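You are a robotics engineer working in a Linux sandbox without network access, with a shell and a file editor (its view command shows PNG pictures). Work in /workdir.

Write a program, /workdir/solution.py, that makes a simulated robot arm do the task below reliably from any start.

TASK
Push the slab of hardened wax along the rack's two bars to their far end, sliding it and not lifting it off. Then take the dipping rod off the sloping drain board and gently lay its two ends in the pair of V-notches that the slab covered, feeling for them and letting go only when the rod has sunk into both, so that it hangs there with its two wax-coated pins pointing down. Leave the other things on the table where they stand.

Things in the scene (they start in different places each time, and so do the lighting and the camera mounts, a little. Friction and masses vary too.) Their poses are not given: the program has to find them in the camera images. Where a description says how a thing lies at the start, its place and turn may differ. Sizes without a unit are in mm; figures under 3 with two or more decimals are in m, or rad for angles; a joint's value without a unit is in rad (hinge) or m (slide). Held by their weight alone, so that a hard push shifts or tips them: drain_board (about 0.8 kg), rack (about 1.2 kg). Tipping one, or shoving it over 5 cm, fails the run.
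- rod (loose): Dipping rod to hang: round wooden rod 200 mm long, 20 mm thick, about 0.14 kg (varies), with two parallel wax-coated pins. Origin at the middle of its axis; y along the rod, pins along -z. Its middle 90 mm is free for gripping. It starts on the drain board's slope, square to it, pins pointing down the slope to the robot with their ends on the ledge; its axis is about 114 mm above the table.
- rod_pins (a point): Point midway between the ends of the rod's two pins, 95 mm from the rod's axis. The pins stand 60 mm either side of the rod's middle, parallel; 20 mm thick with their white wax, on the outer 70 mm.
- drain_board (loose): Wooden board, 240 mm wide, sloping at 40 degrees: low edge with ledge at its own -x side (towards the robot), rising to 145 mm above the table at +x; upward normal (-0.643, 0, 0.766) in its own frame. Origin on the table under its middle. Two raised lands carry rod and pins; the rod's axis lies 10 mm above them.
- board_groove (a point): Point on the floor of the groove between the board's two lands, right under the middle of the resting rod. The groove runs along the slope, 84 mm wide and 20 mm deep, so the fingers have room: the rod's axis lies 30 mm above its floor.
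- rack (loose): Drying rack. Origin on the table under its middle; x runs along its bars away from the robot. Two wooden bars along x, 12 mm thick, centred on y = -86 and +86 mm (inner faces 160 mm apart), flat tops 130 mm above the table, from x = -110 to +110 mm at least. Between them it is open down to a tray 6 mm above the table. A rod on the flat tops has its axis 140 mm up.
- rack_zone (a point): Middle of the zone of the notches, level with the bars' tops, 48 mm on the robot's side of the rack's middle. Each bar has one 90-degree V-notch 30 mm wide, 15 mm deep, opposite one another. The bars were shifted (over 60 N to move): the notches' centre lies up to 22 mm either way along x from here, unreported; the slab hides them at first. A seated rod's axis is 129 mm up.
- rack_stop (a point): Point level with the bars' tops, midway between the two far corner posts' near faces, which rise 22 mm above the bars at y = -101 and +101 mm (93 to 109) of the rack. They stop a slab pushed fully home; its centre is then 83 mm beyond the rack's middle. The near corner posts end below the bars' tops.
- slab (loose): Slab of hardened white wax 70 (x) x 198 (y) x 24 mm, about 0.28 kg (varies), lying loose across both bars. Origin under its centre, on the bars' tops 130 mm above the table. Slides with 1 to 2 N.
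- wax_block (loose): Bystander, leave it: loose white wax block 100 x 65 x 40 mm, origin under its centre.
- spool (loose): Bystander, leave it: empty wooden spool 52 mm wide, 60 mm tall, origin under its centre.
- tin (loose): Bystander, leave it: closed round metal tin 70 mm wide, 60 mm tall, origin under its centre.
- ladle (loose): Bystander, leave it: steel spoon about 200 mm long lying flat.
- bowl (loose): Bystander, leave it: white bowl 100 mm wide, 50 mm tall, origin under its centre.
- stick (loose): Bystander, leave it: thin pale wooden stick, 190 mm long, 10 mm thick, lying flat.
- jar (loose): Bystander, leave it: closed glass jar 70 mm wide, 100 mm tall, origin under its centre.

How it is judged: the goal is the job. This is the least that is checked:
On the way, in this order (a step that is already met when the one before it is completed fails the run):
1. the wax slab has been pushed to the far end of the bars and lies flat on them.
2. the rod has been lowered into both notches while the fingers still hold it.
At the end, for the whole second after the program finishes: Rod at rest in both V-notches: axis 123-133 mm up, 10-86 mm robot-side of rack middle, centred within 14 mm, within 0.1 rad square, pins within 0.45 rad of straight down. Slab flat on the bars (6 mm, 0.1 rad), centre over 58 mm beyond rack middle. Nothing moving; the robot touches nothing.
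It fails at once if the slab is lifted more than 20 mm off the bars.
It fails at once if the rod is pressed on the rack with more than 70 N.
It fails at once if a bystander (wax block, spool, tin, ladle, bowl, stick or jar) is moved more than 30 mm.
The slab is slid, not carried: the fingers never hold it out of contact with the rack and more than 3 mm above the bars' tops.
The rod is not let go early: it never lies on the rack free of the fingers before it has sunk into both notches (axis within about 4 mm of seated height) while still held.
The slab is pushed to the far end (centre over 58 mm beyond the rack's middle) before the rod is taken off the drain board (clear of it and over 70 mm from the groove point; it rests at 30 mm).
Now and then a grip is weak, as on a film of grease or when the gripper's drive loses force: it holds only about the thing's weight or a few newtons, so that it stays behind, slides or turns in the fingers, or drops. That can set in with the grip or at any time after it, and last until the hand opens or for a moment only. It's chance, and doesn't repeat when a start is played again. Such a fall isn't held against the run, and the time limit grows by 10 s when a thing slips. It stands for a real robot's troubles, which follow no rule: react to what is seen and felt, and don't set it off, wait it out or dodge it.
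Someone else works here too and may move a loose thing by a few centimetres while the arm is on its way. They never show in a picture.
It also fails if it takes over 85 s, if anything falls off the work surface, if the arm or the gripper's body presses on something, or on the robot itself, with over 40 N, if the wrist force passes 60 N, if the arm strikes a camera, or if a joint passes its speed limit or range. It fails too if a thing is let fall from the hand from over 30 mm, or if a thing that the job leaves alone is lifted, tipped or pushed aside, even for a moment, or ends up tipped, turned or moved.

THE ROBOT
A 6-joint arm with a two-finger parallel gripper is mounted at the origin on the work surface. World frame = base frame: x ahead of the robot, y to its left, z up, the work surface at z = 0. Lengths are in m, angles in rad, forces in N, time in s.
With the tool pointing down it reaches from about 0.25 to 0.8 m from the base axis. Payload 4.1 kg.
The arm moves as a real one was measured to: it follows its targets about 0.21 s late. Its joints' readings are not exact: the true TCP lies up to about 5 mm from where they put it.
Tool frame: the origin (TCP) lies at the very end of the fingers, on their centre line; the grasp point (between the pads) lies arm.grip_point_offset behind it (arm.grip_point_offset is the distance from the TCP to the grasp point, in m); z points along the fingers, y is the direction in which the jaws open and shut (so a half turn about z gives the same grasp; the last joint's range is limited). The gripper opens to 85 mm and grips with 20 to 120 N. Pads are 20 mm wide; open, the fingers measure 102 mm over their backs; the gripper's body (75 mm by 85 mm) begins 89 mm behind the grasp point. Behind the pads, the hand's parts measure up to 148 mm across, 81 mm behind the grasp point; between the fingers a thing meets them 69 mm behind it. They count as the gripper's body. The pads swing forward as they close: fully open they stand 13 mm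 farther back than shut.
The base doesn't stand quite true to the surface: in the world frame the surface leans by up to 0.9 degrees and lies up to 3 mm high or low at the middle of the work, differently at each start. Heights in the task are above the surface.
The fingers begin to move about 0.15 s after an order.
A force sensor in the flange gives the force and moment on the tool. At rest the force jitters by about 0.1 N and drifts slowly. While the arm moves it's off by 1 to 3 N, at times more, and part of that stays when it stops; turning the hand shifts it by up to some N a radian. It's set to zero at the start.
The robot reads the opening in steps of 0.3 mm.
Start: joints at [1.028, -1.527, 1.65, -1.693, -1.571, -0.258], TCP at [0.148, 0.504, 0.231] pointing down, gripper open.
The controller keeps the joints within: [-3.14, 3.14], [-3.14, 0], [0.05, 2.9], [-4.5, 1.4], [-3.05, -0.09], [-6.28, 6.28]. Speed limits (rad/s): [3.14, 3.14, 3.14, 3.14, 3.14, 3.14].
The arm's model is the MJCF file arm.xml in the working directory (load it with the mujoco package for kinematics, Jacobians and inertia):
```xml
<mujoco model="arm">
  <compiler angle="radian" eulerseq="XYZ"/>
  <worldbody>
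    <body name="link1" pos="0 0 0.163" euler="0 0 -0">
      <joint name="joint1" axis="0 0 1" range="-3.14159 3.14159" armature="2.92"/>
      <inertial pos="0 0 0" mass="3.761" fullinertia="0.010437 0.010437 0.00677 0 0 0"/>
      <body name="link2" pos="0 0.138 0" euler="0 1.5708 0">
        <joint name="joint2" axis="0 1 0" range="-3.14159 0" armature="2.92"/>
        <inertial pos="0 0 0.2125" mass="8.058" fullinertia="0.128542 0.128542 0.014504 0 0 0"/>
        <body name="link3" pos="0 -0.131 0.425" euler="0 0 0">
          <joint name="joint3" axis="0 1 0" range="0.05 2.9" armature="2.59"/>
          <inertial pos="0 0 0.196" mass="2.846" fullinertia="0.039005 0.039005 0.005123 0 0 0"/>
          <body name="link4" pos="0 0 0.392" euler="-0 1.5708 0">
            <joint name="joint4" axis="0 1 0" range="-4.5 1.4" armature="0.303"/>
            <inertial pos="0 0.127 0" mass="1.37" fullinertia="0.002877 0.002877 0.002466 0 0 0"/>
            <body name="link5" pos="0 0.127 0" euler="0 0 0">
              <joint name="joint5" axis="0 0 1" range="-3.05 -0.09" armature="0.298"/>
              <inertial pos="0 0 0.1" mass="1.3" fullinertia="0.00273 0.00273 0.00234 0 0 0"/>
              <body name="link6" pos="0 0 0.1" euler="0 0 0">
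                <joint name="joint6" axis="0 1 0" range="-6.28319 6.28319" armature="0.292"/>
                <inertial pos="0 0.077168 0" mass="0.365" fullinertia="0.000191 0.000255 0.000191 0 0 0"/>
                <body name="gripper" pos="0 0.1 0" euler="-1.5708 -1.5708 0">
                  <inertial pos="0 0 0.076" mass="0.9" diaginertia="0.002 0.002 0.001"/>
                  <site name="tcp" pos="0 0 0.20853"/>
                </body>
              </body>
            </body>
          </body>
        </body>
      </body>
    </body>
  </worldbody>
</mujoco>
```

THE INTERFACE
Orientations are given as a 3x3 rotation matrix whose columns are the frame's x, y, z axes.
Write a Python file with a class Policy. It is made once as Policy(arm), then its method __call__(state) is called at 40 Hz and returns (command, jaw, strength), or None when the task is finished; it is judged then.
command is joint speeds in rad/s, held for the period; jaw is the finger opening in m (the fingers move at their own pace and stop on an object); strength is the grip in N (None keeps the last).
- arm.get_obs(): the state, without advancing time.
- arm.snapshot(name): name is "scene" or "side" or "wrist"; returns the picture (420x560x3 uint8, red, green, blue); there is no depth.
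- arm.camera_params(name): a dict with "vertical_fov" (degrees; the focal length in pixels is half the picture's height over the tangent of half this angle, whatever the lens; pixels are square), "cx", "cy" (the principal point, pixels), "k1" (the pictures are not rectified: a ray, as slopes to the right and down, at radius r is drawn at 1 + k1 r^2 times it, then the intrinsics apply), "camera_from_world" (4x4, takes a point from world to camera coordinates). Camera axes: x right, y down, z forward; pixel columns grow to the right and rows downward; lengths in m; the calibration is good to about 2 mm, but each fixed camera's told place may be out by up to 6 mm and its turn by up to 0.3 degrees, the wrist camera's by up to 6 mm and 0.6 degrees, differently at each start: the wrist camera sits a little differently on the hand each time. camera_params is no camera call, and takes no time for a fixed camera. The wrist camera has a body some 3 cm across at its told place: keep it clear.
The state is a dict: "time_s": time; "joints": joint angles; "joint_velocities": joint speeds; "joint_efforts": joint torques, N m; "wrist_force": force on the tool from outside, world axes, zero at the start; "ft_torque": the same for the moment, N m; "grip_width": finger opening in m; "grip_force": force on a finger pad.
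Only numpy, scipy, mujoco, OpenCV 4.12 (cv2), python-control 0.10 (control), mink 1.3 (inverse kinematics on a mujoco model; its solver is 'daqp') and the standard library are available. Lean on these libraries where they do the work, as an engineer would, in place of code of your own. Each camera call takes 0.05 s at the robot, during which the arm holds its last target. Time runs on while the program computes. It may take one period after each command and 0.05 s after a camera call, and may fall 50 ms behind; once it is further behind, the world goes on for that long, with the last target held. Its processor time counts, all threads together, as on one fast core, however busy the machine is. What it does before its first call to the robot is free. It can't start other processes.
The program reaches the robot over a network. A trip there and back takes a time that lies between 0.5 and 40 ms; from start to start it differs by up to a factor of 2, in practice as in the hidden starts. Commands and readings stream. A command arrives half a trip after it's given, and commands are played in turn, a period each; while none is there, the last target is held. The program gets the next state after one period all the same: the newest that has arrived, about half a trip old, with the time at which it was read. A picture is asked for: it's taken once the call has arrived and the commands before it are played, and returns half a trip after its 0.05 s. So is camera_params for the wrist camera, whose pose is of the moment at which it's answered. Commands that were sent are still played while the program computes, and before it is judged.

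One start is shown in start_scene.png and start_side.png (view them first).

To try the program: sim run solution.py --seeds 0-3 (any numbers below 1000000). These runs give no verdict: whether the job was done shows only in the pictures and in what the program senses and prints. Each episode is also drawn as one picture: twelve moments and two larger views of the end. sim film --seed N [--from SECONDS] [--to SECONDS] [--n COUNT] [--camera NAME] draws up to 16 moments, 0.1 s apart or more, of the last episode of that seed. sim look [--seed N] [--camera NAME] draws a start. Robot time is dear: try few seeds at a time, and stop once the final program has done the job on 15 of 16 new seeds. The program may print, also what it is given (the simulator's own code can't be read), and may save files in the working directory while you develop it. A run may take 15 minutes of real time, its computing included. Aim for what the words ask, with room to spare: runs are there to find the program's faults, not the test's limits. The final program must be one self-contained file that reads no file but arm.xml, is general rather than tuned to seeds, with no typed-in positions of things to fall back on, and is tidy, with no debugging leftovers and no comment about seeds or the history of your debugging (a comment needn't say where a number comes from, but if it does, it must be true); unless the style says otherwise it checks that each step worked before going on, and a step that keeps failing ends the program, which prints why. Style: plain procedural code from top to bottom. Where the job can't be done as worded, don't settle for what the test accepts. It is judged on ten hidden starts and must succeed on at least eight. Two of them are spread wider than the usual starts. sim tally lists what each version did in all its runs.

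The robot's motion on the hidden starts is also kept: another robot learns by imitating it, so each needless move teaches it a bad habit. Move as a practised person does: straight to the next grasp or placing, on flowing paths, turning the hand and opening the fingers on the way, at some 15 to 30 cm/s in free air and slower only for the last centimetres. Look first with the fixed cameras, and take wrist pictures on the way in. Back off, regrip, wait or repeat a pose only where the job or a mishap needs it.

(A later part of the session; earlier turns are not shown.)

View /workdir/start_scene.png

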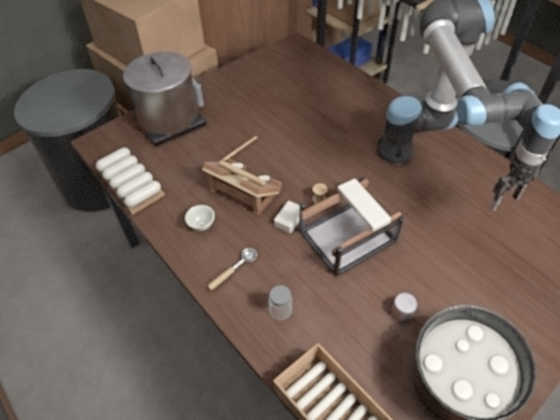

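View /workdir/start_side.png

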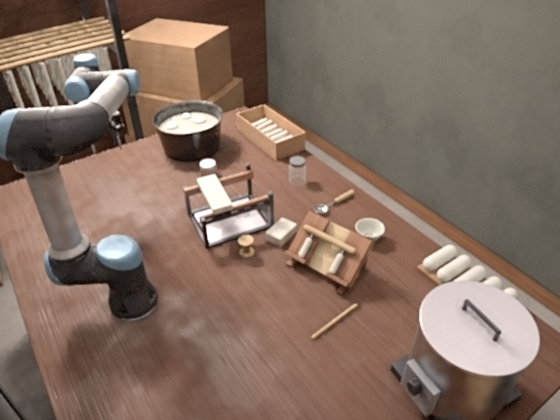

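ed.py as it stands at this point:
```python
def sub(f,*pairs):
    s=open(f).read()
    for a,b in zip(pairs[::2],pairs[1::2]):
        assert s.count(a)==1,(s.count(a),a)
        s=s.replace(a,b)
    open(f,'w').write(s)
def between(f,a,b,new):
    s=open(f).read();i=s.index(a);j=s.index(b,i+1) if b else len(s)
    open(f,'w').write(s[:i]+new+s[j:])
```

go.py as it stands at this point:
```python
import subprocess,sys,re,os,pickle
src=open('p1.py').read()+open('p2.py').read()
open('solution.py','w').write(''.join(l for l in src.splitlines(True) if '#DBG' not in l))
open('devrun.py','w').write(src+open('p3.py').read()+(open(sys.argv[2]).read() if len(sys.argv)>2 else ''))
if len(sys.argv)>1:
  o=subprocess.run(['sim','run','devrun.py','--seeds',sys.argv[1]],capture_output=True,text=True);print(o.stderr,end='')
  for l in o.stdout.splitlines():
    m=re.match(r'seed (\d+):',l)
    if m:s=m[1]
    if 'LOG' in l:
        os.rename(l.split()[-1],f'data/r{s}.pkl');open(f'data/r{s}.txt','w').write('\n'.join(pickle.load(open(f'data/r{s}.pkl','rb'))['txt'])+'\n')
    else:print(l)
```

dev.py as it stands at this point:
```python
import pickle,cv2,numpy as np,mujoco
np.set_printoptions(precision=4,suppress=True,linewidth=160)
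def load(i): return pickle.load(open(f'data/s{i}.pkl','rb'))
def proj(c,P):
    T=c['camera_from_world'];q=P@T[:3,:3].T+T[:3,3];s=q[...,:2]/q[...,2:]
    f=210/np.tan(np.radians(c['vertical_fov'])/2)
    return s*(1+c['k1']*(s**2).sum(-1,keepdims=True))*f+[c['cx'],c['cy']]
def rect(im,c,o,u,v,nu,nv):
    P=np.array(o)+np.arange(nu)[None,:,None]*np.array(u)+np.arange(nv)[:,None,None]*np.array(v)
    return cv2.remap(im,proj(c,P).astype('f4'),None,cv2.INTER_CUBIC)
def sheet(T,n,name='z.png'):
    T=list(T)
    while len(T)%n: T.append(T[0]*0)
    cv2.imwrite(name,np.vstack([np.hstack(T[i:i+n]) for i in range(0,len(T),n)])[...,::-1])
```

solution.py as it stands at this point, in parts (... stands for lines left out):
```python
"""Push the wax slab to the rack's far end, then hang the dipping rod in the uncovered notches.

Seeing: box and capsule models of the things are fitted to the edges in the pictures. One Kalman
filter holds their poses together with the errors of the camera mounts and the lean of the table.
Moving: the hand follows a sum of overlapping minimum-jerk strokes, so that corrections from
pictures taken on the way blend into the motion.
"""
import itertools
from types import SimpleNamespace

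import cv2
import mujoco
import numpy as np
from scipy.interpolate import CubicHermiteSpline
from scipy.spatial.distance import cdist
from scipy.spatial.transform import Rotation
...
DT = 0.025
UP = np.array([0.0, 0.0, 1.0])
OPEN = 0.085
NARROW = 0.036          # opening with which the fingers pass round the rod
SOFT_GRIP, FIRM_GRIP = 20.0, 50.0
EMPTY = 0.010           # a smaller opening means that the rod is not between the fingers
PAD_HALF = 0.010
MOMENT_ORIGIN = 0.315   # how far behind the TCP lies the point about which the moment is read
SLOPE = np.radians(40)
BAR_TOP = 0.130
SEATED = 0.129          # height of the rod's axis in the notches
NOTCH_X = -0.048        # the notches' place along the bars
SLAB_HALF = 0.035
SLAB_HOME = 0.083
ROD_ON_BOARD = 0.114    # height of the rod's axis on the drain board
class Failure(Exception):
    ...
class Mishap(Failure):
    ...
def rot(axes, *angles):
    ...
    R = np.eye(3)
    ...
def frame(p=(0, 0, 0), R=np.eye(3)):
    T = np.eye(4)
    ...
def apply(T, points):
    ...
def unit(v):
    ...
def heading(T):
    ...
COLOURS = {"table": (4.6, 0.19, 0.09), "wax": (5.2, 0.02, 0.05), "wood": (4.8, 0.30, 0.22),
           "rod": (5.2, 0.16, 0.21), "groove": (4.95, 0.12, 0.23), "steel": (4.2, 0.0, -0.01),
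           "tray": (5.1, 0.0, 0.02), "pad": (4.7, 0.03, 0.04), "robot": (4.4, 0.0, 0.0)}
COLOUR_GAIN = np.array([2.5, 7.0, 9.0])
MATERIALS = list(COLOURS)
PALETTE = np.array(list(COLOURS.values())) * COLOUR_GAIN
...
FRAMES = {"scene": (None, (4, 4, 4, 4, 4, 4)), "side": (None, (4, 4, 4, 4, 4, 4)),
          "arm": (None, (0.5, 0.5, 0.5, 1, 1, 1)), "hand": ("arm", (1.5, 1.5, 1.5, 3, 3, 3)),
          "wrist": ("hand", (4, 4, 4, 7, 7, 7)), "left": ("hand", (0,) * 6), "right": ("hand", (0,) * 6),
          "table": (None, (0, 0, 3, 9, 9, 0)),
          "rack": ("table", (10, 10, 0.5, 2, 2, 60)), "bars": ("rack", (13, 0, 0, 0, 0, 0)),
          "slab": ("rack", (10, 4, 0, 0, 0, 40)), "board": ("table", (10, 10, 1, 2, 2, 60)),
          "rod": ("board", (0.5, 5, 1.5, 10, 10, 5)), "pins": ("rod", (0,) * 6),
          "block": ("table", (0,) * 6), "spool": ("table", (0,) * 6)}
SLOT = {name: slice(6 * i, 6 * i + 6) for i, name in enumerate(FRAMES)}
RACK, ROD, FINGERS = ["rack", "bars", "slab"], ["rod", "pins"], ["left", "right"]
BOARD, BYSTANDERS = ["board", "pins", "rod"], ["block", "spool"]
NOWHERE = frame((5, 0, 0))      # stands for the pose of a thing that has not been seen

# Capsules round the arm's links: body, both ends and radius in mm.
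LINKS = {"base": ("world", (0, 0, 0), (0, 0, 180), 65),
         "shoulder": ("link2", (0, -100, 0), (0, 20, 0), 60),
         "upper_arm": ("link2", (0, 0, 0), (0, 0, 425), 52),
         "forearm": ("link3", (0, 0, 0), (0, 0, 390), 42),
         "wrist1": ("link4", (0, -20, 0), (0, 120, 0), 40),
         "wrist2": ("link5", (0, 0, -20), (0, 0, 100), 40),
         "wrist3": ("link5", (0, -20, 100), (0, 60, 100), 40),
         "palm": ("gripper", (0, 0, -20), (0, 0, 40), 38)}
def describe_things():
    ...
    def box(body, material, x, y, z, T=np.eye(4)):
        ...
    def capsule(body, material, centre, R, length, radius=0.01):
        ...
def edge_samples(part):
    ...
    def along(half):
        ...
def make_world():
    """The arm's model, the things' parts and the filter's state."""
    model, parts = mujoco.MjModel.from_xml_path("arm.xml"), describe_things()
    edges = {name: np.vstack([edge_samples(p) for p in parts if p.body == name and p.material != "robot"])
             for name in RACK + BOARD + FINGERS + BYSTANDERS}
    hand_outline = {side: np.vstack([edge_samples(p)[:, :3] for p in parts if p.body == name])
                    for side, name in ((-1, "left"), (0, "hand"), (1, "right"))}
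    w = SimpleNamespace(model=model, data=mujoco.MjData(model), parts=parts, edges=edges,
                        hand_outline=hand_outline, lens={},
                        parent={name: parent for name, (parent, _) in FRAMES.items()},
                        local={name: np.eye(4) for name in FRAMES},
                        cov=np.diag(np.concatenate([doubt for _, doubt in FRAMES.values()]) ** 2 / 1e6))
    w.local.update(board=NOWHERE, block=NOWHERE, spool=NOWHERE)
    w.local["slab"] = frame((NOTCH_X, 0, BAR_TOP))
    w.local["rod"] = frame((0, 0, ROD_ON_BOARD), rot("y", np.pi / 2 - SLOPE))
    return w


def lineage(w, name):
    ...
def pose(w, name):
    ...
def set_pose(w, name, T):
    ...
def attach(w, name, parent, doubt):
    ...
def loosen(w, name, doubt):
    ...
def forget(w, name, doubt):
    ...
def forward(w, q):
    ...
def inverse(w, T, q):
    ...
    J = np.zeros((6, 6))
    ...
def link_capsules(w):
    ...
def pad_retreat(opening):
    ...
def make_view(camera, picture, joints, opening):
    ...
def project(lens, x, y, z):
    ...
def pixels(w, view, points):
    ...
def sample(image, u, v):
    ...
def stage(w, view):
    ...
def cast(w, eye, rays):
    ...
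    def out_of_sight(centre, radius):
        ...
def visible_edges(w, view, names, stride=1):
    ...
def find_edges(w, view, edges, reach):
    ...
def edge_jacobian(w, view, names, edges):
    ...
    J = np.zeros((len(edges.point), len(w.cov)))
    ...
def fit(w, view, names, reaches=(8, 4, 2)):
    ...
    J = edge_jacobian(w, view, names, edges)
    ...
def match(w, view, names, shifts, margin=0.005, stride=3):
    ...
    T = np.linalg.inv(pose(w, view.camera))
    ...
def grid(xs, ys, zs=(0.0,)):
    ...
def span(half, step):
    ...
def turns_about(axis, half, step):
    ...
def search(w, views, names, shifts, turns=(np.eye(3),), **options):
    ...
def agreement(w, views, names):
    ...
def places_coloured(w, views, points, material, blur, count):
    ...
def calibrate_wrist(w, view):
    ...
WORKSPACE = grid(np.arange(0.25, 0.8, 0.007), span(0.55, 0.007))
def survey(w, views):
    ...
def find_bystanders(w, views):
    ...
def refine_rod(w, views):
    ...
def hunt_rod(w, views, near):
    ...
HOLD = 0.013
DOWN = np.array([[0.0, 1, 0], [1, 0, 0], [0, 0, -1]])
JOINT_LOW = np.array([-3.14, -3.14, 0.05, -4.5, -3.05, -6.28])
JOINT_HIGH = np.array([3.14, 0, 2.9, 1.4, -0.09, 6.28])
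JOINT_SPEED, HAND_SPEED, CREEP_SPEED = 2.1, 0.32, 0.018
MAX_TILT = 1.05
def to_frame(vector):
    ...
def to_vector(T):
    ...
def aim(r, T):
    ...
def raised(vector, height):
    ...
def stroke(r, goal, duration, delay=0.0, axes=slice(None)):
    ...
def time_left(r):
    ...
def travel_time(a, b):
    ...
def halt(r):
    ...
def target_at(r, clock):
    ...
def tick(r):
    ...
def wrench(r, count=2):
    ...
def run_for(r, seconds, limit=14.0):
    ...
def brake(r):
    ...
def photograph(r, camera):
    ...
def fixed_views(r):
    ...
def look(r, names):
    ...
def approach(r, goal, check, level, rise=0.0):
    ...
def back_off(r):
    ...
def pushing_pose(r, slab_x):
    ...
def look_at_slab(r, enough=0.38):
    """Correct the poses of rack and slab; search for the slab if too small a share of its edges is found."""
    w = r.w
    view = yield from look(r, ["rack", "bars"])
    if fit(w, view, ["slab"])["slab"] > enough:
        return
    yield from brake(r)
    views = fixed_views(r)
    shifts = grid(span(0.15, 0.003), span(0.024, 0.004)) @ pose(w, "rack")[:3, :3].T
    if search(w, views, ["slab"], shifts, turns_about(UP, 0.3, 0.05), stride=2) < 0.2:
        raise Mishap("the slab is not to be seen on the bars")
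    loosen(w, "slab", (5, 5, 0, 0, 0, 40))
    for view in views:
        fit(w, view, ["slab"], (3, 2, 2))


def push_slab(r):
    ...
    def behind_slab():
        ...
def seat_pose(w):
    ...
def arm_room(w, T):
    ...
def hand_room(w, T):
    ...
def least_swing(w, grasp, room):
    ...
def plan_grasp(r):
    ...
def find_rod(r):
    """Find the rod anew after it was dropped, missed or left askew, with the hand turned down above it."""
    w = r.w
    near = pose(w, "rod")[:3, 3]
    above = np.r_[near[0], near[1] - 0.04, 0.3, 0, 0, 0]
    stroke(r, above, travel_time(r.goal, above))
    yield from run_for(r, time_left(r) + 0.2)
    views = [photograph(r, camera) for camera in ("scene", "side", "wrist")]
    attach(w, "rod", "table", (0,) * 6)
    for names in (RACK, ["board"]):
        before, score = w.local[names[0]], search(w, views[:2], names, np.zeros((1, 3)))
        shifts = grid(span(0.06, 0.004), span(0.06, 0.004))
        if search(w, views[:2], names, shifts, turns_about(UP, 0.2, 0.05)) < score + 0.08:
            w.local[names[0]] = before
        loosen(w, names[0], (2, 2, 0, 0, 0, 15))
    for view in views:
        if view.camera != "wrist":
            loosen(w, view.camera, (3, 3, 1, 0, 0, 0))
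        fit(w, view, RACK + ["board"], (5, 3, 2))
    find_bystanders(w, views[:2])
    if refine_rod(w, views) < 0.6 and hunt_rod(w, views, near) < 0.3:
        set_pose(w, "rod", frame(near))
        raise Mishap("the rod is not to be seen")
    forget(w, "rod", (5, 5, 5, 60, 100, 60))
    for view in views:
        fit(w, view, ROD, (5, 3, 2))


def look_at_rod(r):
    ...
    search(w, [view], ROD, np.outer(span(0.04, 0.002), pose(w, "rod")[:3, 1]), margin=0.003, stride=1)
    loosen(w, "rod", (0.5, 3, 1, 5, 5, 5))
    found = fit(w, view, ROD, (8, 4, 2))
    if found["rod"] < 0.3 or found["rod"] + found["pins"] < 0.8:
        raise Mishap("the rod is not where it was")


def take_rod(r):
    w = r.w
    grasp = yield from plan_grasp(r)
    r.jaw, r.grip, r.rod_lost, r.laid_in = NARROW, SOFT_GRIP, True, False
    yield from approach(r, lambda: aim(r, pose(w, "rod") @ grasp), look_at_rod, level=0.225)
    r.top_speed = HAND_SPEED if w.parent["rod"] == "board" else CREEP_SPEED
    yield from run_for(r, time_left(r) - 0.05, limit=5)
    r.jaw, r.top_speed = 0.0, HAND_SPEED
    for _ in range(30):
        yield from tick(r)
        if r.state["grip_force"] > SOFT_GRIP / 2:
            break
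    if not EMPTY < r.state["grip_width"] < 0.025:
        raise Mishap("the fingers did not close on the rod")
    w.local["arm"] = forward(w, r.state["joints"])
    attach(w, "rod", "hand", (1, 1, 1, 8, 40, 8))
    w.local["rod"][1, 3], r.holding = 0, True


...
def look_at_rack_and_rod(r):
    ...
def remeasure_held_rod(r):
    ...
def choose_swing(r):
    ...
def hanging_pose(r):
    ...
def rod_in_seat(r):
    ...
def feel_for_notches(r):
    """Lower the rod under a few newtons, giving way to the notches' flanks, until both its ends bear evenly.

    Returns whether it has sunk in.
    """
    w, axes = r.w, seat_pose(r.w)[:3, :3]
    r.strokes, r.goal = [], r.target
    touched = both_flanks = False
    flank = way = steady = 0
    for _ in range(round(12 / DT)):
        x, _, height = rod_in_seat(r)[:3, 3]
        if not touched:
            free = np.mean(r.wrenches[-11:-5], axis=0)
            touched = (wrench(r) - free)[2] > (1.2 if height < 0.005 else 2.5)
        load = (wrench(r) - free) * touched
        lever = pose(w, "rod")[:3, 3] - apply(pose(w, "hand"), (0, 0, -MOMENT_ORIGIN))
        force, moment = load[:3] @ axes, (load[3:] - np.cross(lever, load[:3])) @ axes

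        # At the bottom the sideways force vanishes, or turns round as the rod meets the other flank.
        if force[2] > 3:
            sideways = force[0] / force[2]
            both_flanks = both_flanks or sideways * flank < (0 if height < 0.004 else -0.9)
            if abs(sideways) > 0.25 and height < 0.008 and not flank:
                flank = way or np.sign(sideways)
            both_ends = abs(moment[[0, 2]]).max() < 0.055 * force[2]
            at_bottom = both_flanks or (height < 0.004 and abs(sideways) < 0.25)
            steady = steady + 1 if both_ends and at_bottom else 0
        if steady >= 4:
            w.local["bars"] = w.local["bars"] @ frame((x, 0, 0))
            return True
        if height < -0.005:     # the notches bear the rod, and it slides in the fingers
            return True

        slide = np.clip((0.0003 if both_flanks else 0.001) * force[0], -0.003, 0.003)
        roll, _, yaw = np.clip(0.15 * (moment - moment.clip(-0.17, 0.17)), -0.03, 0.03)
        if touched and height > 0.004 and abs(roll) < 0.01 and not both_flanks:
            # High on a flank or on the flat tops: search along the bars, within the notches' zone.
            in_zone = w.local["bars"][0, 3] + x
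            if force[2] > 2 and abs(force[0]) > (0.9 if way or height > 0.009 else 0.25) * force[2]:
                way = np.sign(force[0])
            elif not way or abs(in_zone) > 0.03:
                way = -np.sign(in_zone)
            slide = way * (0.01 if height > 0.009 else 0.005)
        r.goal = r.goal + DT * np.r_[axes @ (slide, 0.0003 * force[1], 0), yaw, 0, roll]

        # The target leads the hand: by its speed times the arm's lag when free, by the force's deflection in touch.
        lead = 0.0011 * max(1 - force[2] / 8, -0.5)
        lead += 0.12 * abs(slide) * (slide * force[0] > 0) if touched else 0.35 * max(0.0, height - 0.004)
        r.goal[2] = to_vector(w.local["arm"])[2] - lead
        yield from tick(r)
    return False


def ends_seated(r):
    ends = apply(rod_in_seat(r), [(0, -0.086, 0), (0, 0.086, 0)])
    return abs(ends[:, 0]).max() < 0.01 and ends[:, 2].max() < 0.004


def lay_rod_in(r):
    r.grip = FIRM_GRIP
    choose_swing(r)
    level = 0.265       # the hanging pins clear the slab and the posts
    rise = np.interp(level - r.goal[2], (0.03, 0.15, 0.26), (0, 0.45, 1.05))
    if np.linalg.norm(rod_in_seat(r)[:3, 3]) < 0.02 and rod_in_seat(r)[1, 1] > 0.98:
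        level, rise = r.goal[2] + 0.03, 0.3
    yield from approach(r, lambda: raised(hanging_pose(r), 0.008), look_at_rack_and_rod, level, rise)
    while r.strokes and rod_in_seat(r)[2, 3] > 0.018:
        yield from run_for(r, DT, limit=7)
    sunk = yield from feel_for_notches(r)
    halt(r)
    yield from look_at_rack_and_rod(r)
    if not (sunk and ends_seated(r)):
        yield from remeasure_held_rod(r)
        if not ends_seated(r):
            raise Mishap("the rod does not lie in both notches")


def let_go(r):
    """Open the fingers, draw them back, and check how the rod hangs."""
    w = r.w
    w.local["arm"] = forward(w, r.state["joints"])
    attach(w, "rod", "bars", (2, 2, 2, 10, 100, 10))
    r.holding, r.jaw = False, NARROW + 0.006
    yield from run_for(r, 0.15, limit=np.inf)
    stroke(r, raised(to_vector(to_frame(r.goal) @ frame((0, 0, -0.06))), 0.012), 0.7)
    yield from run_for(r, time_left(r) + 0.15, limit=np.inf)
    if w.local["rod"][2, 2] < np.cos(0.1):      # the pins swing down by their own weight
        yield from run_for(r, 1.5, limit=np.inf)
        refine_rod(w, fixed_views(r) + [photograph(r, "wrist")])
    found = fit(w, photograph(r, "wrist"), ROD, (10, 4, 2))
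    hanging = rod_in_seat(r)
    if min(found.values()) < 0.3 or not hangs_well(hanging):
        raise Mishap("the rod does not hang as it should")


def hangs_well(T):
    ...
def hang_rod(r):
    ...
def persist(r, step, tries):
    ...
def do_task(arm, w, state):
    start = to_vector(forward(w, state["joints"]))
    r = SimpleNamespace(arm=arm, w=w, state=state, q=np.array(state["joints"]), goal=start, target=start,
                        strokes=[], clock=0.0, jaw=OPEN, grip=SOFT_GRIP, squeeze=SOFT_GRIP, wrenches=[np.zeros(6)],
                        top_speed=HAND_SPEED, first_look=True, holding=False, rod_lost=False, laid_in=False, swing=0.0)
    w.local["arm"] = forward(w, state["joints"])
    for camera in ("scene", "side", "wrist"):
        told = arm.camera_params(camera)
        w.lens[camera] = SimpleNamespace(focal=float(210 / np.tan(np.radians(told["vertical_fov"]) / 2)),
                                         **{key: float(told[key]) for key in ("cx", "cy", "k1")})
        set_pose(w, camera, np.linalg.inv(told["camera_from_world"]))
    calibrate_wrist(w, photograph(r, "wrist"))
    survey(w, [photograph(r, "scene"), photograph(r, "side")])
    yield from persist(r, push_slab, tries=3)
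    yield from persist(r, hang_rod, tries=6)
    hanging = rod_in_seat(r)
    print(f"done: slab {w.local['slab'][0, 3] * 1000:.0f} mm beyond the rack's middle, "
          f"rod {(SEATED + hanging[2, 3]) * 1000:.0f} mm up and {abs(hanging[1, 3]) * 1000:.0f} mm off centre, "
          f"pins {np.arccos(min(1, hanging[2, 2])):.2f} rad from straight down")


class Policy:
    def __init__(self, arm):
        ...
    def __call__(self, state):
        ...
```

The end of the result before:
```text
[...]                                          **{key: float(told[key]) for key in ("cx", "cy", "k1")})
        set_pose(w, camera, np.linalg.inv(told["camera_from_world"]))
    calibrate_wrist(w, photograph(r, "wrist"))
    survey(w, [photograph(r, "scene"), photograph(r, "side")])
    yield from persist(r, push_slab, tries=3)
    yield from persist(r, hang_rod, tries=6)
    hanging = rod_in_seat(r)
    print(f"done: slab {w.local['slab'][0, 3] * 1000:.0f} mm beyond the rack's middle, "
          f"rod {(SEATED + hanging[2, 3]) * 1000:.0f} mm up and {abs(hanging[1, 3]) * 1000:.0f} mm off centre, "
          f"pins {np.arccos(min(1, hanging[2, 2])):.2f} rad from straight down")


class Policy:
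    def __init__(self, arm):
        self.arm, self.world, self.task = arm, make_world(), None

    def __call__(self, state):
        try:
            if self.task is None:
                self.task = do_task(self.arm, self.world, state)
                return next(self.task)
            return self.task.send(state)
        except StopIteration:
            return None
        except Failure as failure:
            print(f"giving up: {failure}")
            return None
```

```bash
cd /workdir; grep feel data/r6.txt | head -480 | awk 'NR%20==0'; grep -E 'ends|PRINT' data/r6.txt;  grep -E 'hunt|PRINT|grasp' data/r10.txt
```

```text
 15.00   feel [ 0.45 14.93] [-1.68 -0.57  8.33] [0.13 0.15 0.03]
 15.50   feel [ 4.57 15.03] [-0.87  0.04  5.12] [0.12 0.12 0.05]
 16.00   feel [ 9.56 15.  ] [-0.76 -0.05  5.03] [0.15 0.11 0.05]
 16.50   feel [14.56 14.98] [-0.9  -0.    5.06] [0.13 0.09 0.04]
 17.00   feel [19.56 14.97] [-1.04 -0.16  4.79] [0.16 0.02 0.08]
 17.50   feel [24.57 14.93] [-0.7   0.38  4.76] [ 0.04  0.07 -0.03]
 18.00   feel [29.57 14.91] [-1.12 -0.06  4.8 ] [ 0.14 -0.    0.05]
 18.50   feel [33.43 14.74] [0.03 0.22 9.91] [0.16 0.09 0.05]
 19.00   feel [28.86 14.94] [ 1.77 -0.11  4.71] [ 0.17  0.11 -0.  ]
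 19.50   feel [23.86 14.96] [2.1  0.13 4.75] [ 0.12  0.19 -0.05]
 20.00   feel [18.86 14.98] [2.07 0.28 4.93] [ 0.09  0.22 -0.08]
 20.50   feel [13.86 15.01] [1.91 0.13 4.84] [ 0.12  0.17 -0.05]
 21.00   feel [ 8.86 15.03] [1.77 0.07 4.63] [ 0.12  0.09 -0.04]
 21.50   feel [ 3.86 15.05] [1.9  0.07 4.89] [ 0.1   0.16 -0.04]
 22.00   feel [-1.15 15.07] [1.98 0.32 4.39] [ 0.06  0.09 -0.07]
 22.50   feel [-6.15 15.09] [1.93 0.02 4.51] [ 0.12  0.1  -0.02]
 23.00   feel [-11.34  14.38] [0.56 0.23 2.06] [ 0.01  0.2  -0.02]
 23.50   feel [-16.43  11.94] [ 0.59 -0.02  0.25] [-0.    0.14  0.02]
 24.00   feel [-21.41   9.32] [ 1.03  0.15 -0.26] [-0.03  0.14 -0.01]
 24.50   feel [-25.11   6.97] [ 3.54 -0.79  2.11] [ 0.21  0.13 -0.05]
 25.00   feel [-24.58   6.14] [ 3.11 -0.18  3.83] [ 0.19  0.23 -0.01]
 25.50   feel [-22.12   4.21] [-4.51  0.63  9.04] [ 0.11  0.2  -0.08]
 26.00   feel [-19.73   4.3 ] [-4.16 -0.2   6.09] [ 0.12  0.12 -0.02]
 26.50   feel [-17.23   4.29] [-4.5  -0.09  5.93] [ 0.11  0.04 -0.01]
  0.17 PRINT INJECT slab
  7.78 PRINT INJECT rod
  9.67 PRINT found the board 1 mm away
 14.10 PRINT INJECT bars
 27.02 ends [-20.3  -84.71   3.63 -18.88  87.26   0.81]
 27.02 PRINT hang_rod: the rod does not lie in both notches
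 40.64 ends [ -0.53 -86.39   0.55  -0.52  85.61   0.5 ]
 41.71 PRINT done: slab 83 mm beyond the rack's middle, rod 130 mm up and 1 mm off centre, pins 0.00 rad from straight down
  6.62 grasp 0.007 [ 10.6   0.   -7.5   0.  -55.    0. ]
  9.78 PRINT INJECT slack 0
 10.53 PRINT hang_rod: the rod slipped out of the fingers
 12.11 hunt 0.611 0.708 [563.  143.4 119.    2.9  51.   -0. ]
 12.11 hunt 0.548 0.355 [ 886.3   65.9   12.  -108.5   53.   175.3]
 12.11 hunt 0.508 0.140 [ 470.8   21.7  104.7   -4.5   34.9 -123.8]
 12.11 hunt 0.442 0.289 [ 487.7   17.9   14.6 -177.1   41.8   65.5]
 12.11 hunt 0.424 0.211 [ 533.7   58.8  160.1  -10.9   54.1 -125.3]
 12.11 hunt 0.422 0.109 [ 475.2   19.7   10.1 -151.1   34.1   46.7]
 12.11 grasp 0.009 [ 10.6   0.   -7.5   0.  -55.    0. ]
 24.95 PRINT done: slab 79 mm beyond the rack's middle, rod 130 mm up and 0 mm off centre, pins 0.01 rad from straight down
```

```bash
cd /workdir; python - <<'E'
from ed import *
sub('p2.py','else -0.9)','else -0.65)','(0.9 if way or','(0.65 if way or','slide = way * (0.01 if height > 0.009 else 0.005)','slide = way * (0.01 if height > 0.009 else 0.005) * np.clip(force[2] / 4, 0, 1)',
'''    if fit(w, view, ["slab"])["slab"] > enough:
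        return
    yield from brake(r)
''','''    if fit(r.w, view, ["slab"])["slab"] < enough:
        yield from find_slab(r)


def find_slab(r):
    w = r.w
    yield from brake(r)
''','''edges is found."""
    w = r.w
''','''edges is found."""
''','''            break
    if not EMPTY <''','''            break
    else:
        raise Mishap("the grip does not build up")
    if not EMPTY <''','''    hanging = rod_in_seat(r)
    print(f"done''','''    if max(fit(w, view, ["slab"], (3, 2, 2))["slab"] for view in fixed_views(r)) < 0.5:
        yield from find_slab(r)
    if w.local["slab"][0, 3] < SLAB_HOME - 0.015:
        raise Failure("the rod hangs, but the slab is no longer at the far end")
    hanging = rod_in_seat(r)
    print(f"done''','''    if refine_rod(w, views) < 0.6 and hunt_rod(w, views, near) < 0.3:
        set_pose(w, "rod", frame(near))
        raise Mishap("the rod is not to be seen")
''','''    for guess in (pose(w, "rod"), pose(w, "board") @ RESTING):
        set_pose(w, "rod", guess)
        if refine_rod(w, views) > 0.6:
            break
    else:
        if hunt_rod(w, views, near) < 0.3:
            set_pose(w, "rod", frame(near))
            raise Mishap("the rod is not to be seen")
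''','def lay_rod_in(r):\n','def lay_rod_in(r):\n    """Carry the rod over the notches, turning its pins down on the way, and seat it."""\n',
'def take_rod(r):\n','def take_rod(r):\n    """Grip the rod, creeping in if it has fallen among other things."""\n')
sub('p1.py','frame((0, 0, ROD_ON_BOARD), rot("y", np.pi / 2 - SLOPE))\n','RESTING\n','NOWHERE = frame','RESTING = frame((0, 0, ROD_ON_BOARD), rot("y", np.pi / 2 - SLOPE))      # the rod in the board\'s frame\nNOWHERE = frame',
'blend into the motion.\n','blend into the motion.\nThe steps are generators that yield one command a period; do_task() near the end calls them in order.\nThroughout, w is what is known of the world and r is the state of the robot and its task.\n')
E
python go.py; grep -n -E 'dbg|_xy|DBG' solution.py; awk 'length>120' solution.py; sim run solution.py --seeds 1000-1015 | grep -v 'printed:'
```

```text
seed 1000: ran (17.85 s, 0.38 s of it while the program computed)
  peaks (forces smoothed over 0.04 s; joint_speed as a share of its limit): {'wrist_N': 9.99, 'joint_speed': 0.64}
    done: slab 79 mm beyond the rack's middle, rod 129 mm up and 0 mm off centre, pins 0.00 rad from straight down
seed 1001: ran (18.27 s, 0.86 s of it while the program computed)
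  peaks (forces smoothed over 0.04 s; joint_speed as a share of its limit): {'wrist_N': 11.06, 'joint_speed': 0.62}
    the rod seems to have shifted in the fingers
    done: slab 81 mm beyond the rack's middle, rod 131 mm up and 0 mm off centre, pins 0.01 rad from straight down
seed 1002: ran (15.54 s, 0.29 s of it while the program computed)
  peaks (forces smoothed over 0.04 s; joint_speed as a share of its limit): {'wrist_N': 10.4, 'joint_speed': 0.65}
    done: slab 81 mm beyond the rack's middle, rod 130 mm up and 1 mm off centre, pins 0.00 rad from straight down
seed 1003: ran (19.12 s, 0.21 s of it while the program computed)
  peaks (forces smoothed over 0.04 s; joint_speed as a share of its limit): {'wrist_N': 9.39, 'joint_speed': 0.65}
    done: slab 80 mm beyond the rack's middle, rod 129 mm up and 0 mm off centre, pins 0.00 rad from straight down
seed 1004: ran (16.74 s, 0.33 s of it while the program computed)
  peaks (forces smoothed over 0.04 s; joint_speed as a share of its limit): {'wrist_N': 12.29, 'joint_speed': 0.61}
    done: slab 80 mm beyond the rack's middle, rod 129 mm up and 0 mm off centre, pins 0.01 rad from straight down
seed 1005: ran (19.67 s, 0.52 s of it while the program computed)
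  peaks (forces smoothed over 0.04 s; joint_speed as a share of its limit): {'wrist_N': 11.67, 'joint_speed': 0.59}
    done: slab 79 mm beyond the rack's middle, rod 130 mm up and 0 mm off centre, pins 0.01 rad from straight down
seed 1006: ran (17.75 s, 0.28 s of it while the program computed)
  peaks (forces smoothed over 0.04 s; joint_speed as a share of its limit): {'wrist_N': 10.6, 'joint_speed': 0.61}
    done: slab 81 mm beyond the rack's middle, rod 129 mm up and 0 mm off centre, pins 0.00 rad from straight down
seed 1007: ran (17.71 s, 0.28 s of it while the program computed)
  peaks (forces smoothed over 0.04 s; joint_speed as a share of its limit): {'wrist_N': 9.89, 'joint_speed': 0.61}
    done: slab 81 mm beyond the rack's middle, rod 129 mm up and 1 mm off centre, pins 0.01 rad from straight down
seed 1008: ran (17.63 s, 0.38 s of it while the program computed)
  peaks (forces smoothed over 0.04 s; joint_speed as a share of its limit): {'wrist_N': 7.89, 'joint_speed': 0.61}
    done: slab 81 mm beyond the rack's middle, rod 129 mm up and 0 mm off centre, pins 0.00 rad from straight down
seed 1009: ran (17.53 s, 0.41 s of it while the program computed)
  peaks (forces smoothed over 0.04 s; joint_speed as a share of its limit): {'wrist_N': 10.97, 'joint_speed': 0.61}
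    done: slab 81 mm beyond the rack's middle, rod 130 mm up and 0 mm off centre, pins 0.00 rad from straight down
seed 1010: ran (16.16 s, 0.36 s of it while the program computed)
  peaks (forces smoothed over 0.04 s; joint_speed as a share of its limit): {'wrist_N': 9.38, 'joint_speed': 0.64}
    done: slab 80 mm beyond the rack's middle, rod 129 mm up and 0 mm off centre, pins 0.00 rad from straight down
seed 1011: ran (17.53 s, 0.25 s of it while the program computed)
  peaks (forces smoothed over 0.04 s; joint_speed as a share of its limit): {'wrist_N': 12.39, 'joint_speed': 0.62}
    done: slab 81 mm beyond the rack's middle, rod 129 mm up and 0 mm off centre, pins 0.00 rad from straight down
seed 1012: ran (18.92 s, 0.21 s of it while the program computed)
  peaks (forces smoothed over 0.04 s; joint_speed as a share of its limit): {'wrist_N': 8.77, 'joint_speed': 0.58}
    done: slab 83 mm beyond the rack's middle, rod 129 mm up and 0 mm off centre, pins 0.01 rad from straight down
seed 1013: ran (24.8 s, 0.75 s of it while the program computed)
  peaks (forces smoothed over 0.04 s; joint_speed as a share of its limit): {'wrist_N': 13.74, 'joint_speed': 0.61}
    hang_rod: the rod slipped out of the fingers
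    done: slab 79 mm beyond the rack's middle, rod 130 mm up and 0 mm off centre, pins 0.02 rad from straight down
seed 1014: ran (18.56 s, 0.28 s of it while the program computed)
  peaks (forces smoothed over 0.04 s; joint_speed as a share of its limit): {'wrist_N': 10.38, 'joint_speed': 0.62}
    done: slab 80 mm beyond the rack's middle, rod 129 mm up and 0 mm off centre, pins 0.00 rad from straight down
seed 1015: ran (18.16 s, 0.29 s of it while the program computed)
  peaks (forces smoothed over 0.04 s; joint_speed as a share of its limit): {'wrist_N': 9.76, 'joint_speed': 0.61}
    done: slab 80 mm beyond the rack's middle, rod 128 mm up and 0 mm off centre, pins 0.00 rad from straight down
seed 1000 drawn, picture: /workdir/pics/film_79_1000.png
seed 1001 drawn, picture: /workdir/pics/film_79_1001.png
seed 1002 drawn, picture: /workdir/pics/film_79_1002.png
seed 1003 drawn, picture: /workdir/pics/film_79_1003.png
seed 1004 drawn, picture: /workdir/pics/film_79_1004.png
seed 1005 drawn, picture: /workdir/pics/film_79_1005.png
seed 1006 drawn, picture: /workdir/pics/film_79_1006.png
seed 1007 drawn, picture: /workdir/pics/film_79_1007.png
seed 1008 drawn, picture: /workdir/pics/film_79_1008.png
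seed 1009 drawn, picture: /workdir/pics/film_79_1009.png
seed 1010 drawn, picture: /workdir/pics/film_79_1010.png
seed 1011 drawn, picture: /workdir/pics/film_79_1011.png
seed 1012 drawn, picture: /workdir/pics/film_79_1012.png
seed 1013 drawn, picture: /workdir/pics/film_79_1013.png
seed 1014 drawn, picture: /workdir/pics/film_79_1014.png
seed 1015 drawn, picture: /workdir/pics/film_79_1015.png
16 run
```

```bash
cd /workdir; python -c "
from dev import *
T=[]
for s in range(1000,1016):
  im=cv2.imread(f'pics/film_79_{s}.png')[675:,:,::-1];T.append(np.hstack([cv2.resize(im[:,:600],(320,240)),cv2.resize(im[120:330,760:1040],(320,240))]))
sheet(T,3)"; sim film --seed 1013 --from 8.5 --to 13 --n 16 --camera side; sim tally solution.py | tail -8
```

View /workdir/z.png

View /workdir/pics/film_79_1013.png

```text
picture: /workdir/pics/part_1_1013.png
version 6, devrun.py: 8 runs, on seeds 6-13; peak wrist force 16 N, highest fall 0 mm, largest shift of a thing to be left alone 1 mm
version 7, devrun.py: 4 runs, on seeds 1,3,10-11; peak wrist force 61 N, highest fall 132 mm, largest shift of a thing to be left alone 21 mm
version 8, devrun.py: 4 runs, on seeds 5-6,8-9; peak wrist force 16 N, highest fall 0 mm, largest shift of a thing to be left alone 3 mm
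version 9, devrun.py: 4 runs, on seeds 3-4,7,12; peak wrist force 14 N, highest fall 154 mm, largest shift of a thing to be left alone 80 mm
version 10, devrun.py: 12 runs, on seeds 14-25; peak wrist force 13 N, highest fall 0 mm, largest shift of a thing to be left alone 2 mm
version 11, devrun.py: 2 runs, on seeds 6,8; peak wrist force 25 N, highest fall 0 mm, largest shift of a thing to be left alone 2 mm
version 12, devrun.py: 4 runs, on seeds 3-4,7,10; peak wrist force 11 N, highest fall 0 mm, largest shift of a thing to be left alone 1 mm
version 13, solution.py as it stands: 16 runs, on seeds 1000-1015; peak wrist force 14 N, highest fall 0 mm, largest shift of a thing to be left alone 2 mm
```

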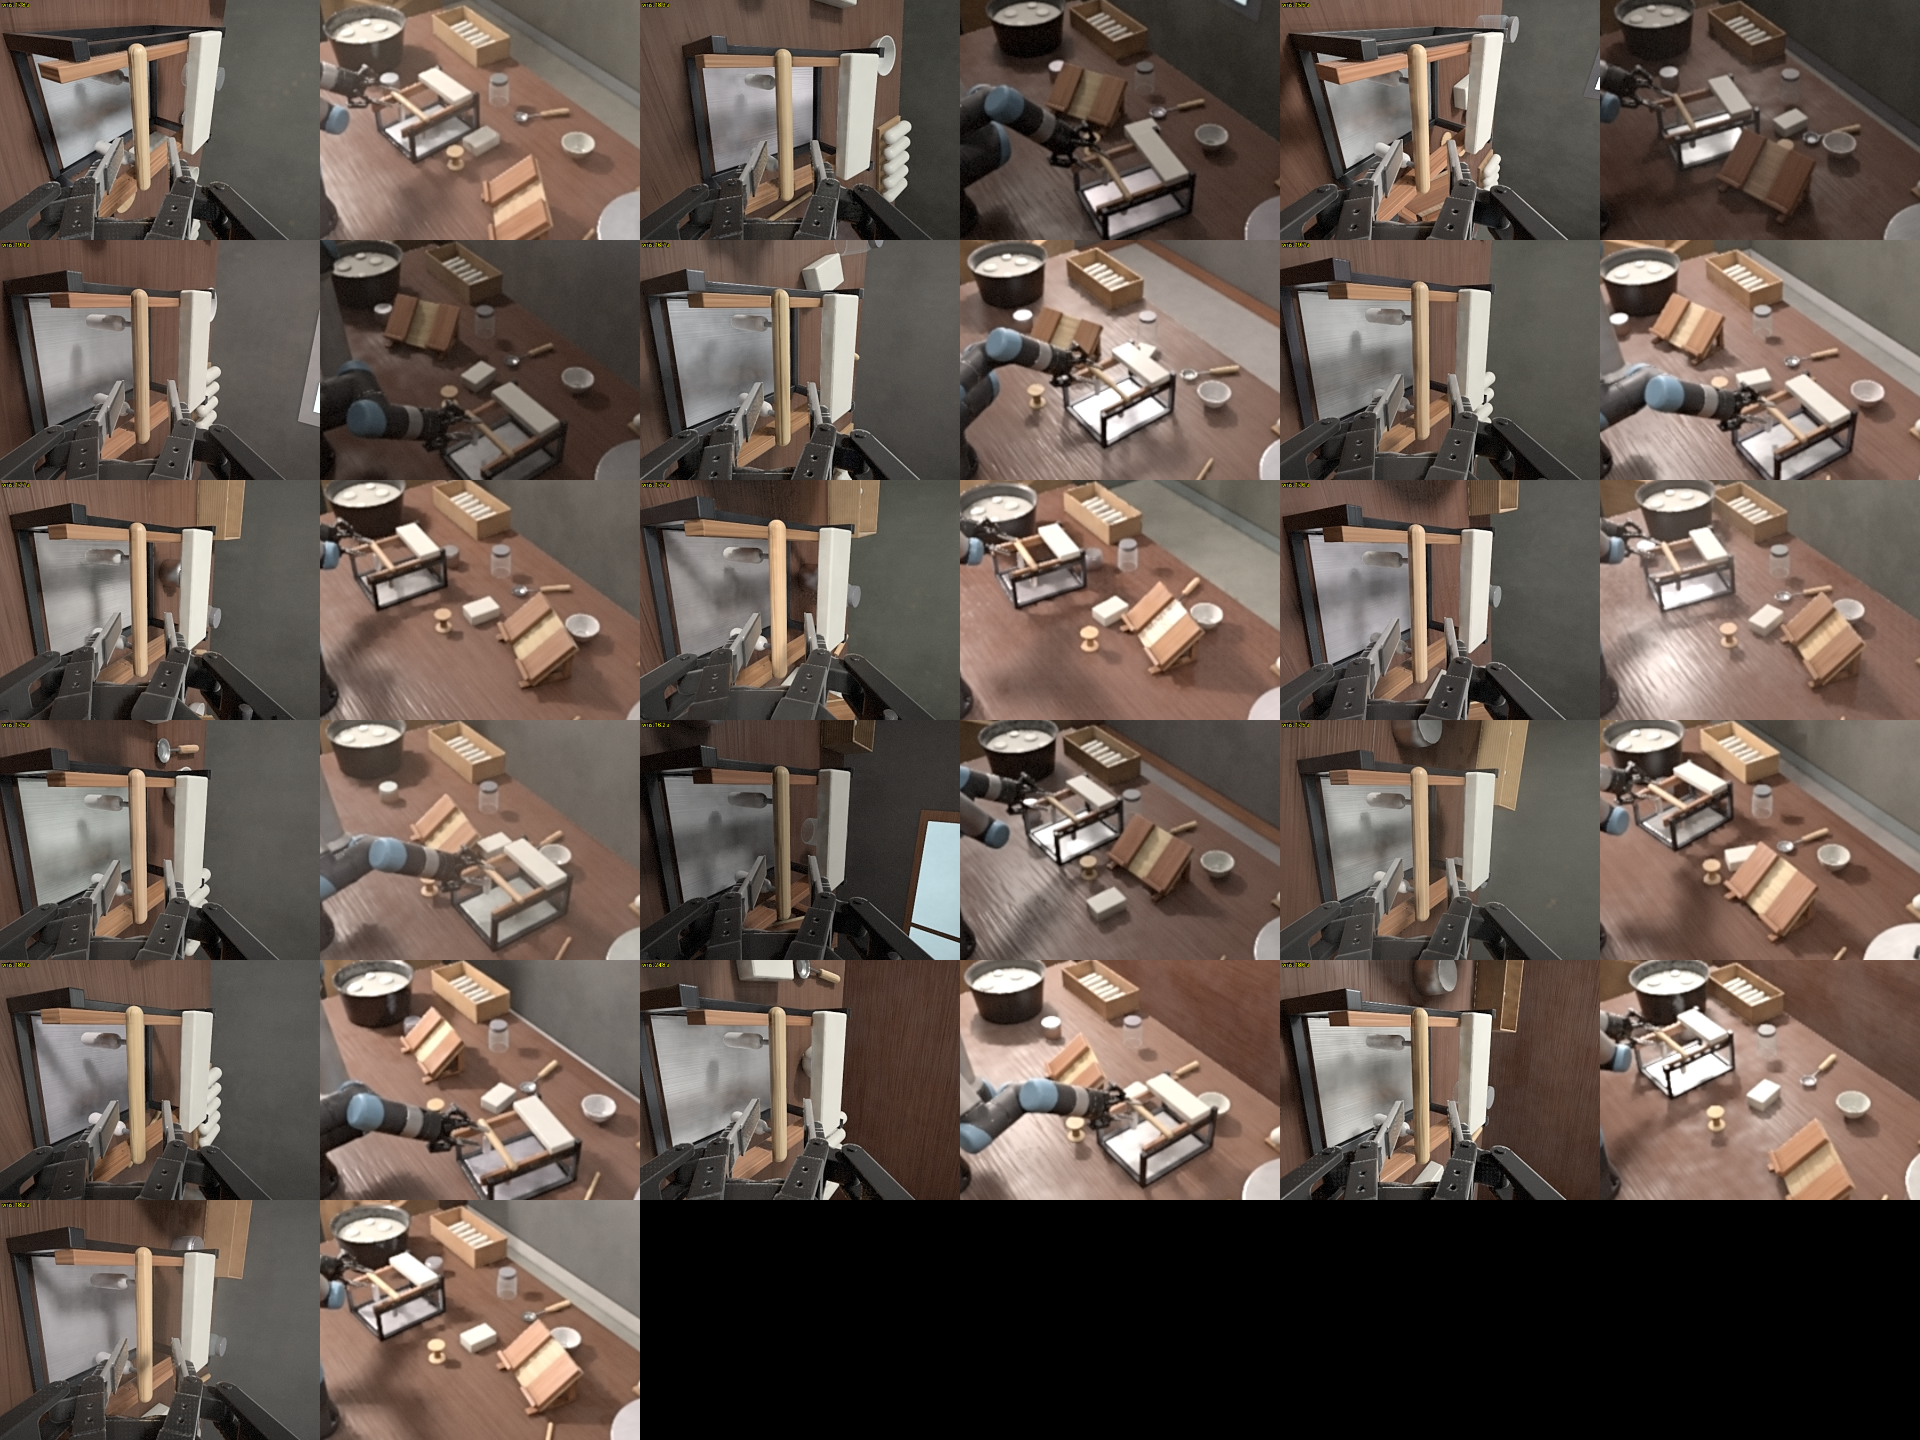

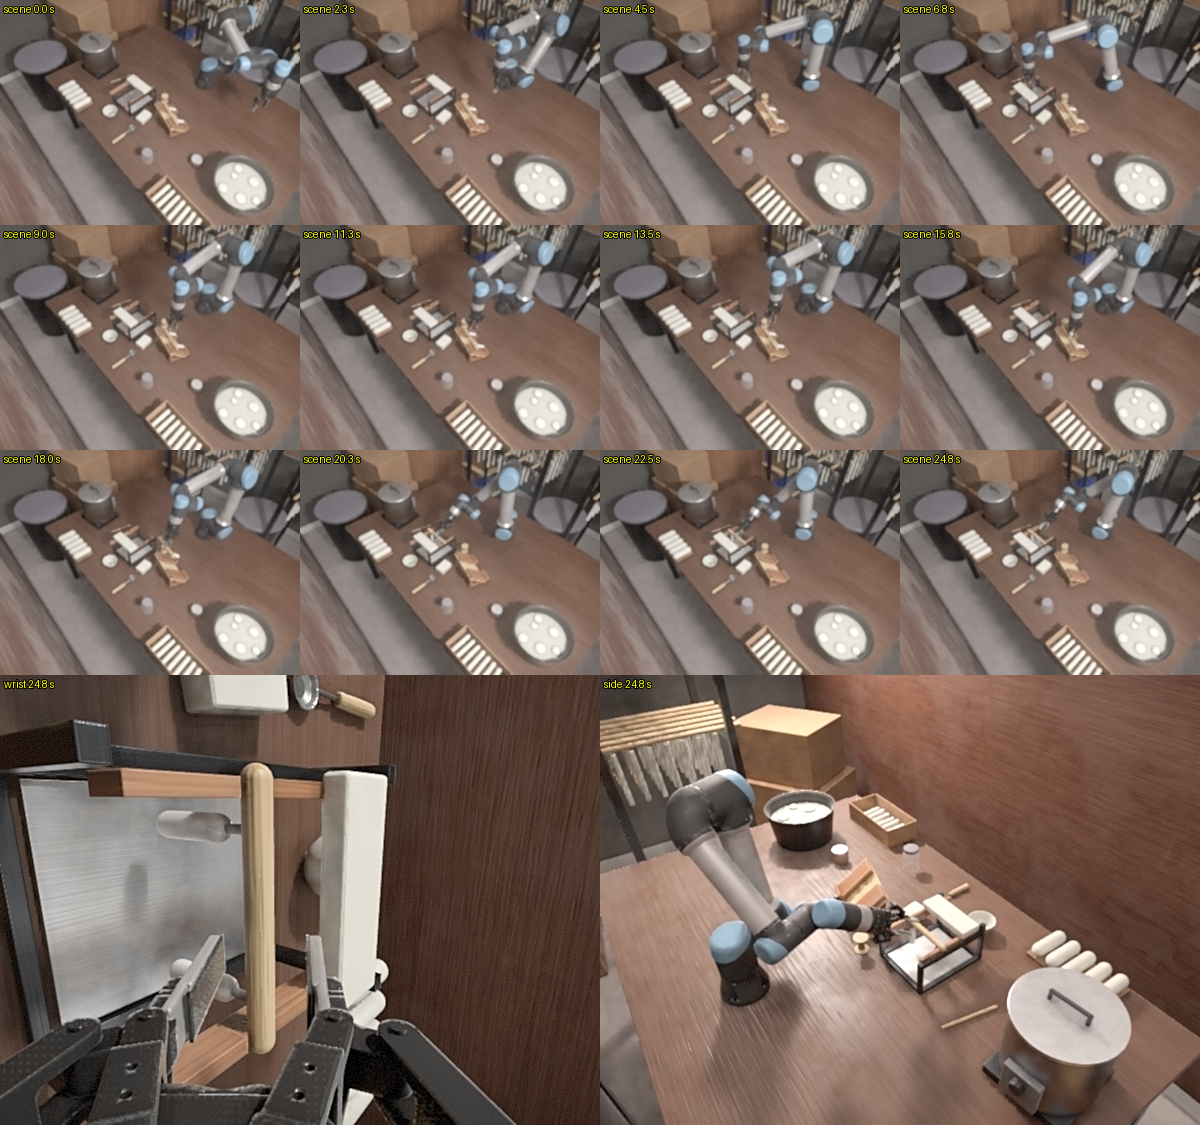

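```bash
cd /workdir; mkdir -p dev; for f in *.py; do [ $f != solution.py ] && mv $f dev/; done; mv data z*.png dev/; rm -rf __pycache__; ls; sim tally solution.py | tail -1
```

```text
arm.xml
dev
pics
solution.py
start_scene.png
start_side.png
version 13, solution.py as it stands: 16 runs, on seeds 1000-1015; peak wrist force 14 N, highest fall 0 mm, largest shift of a thing to be left alone 2 mm
```

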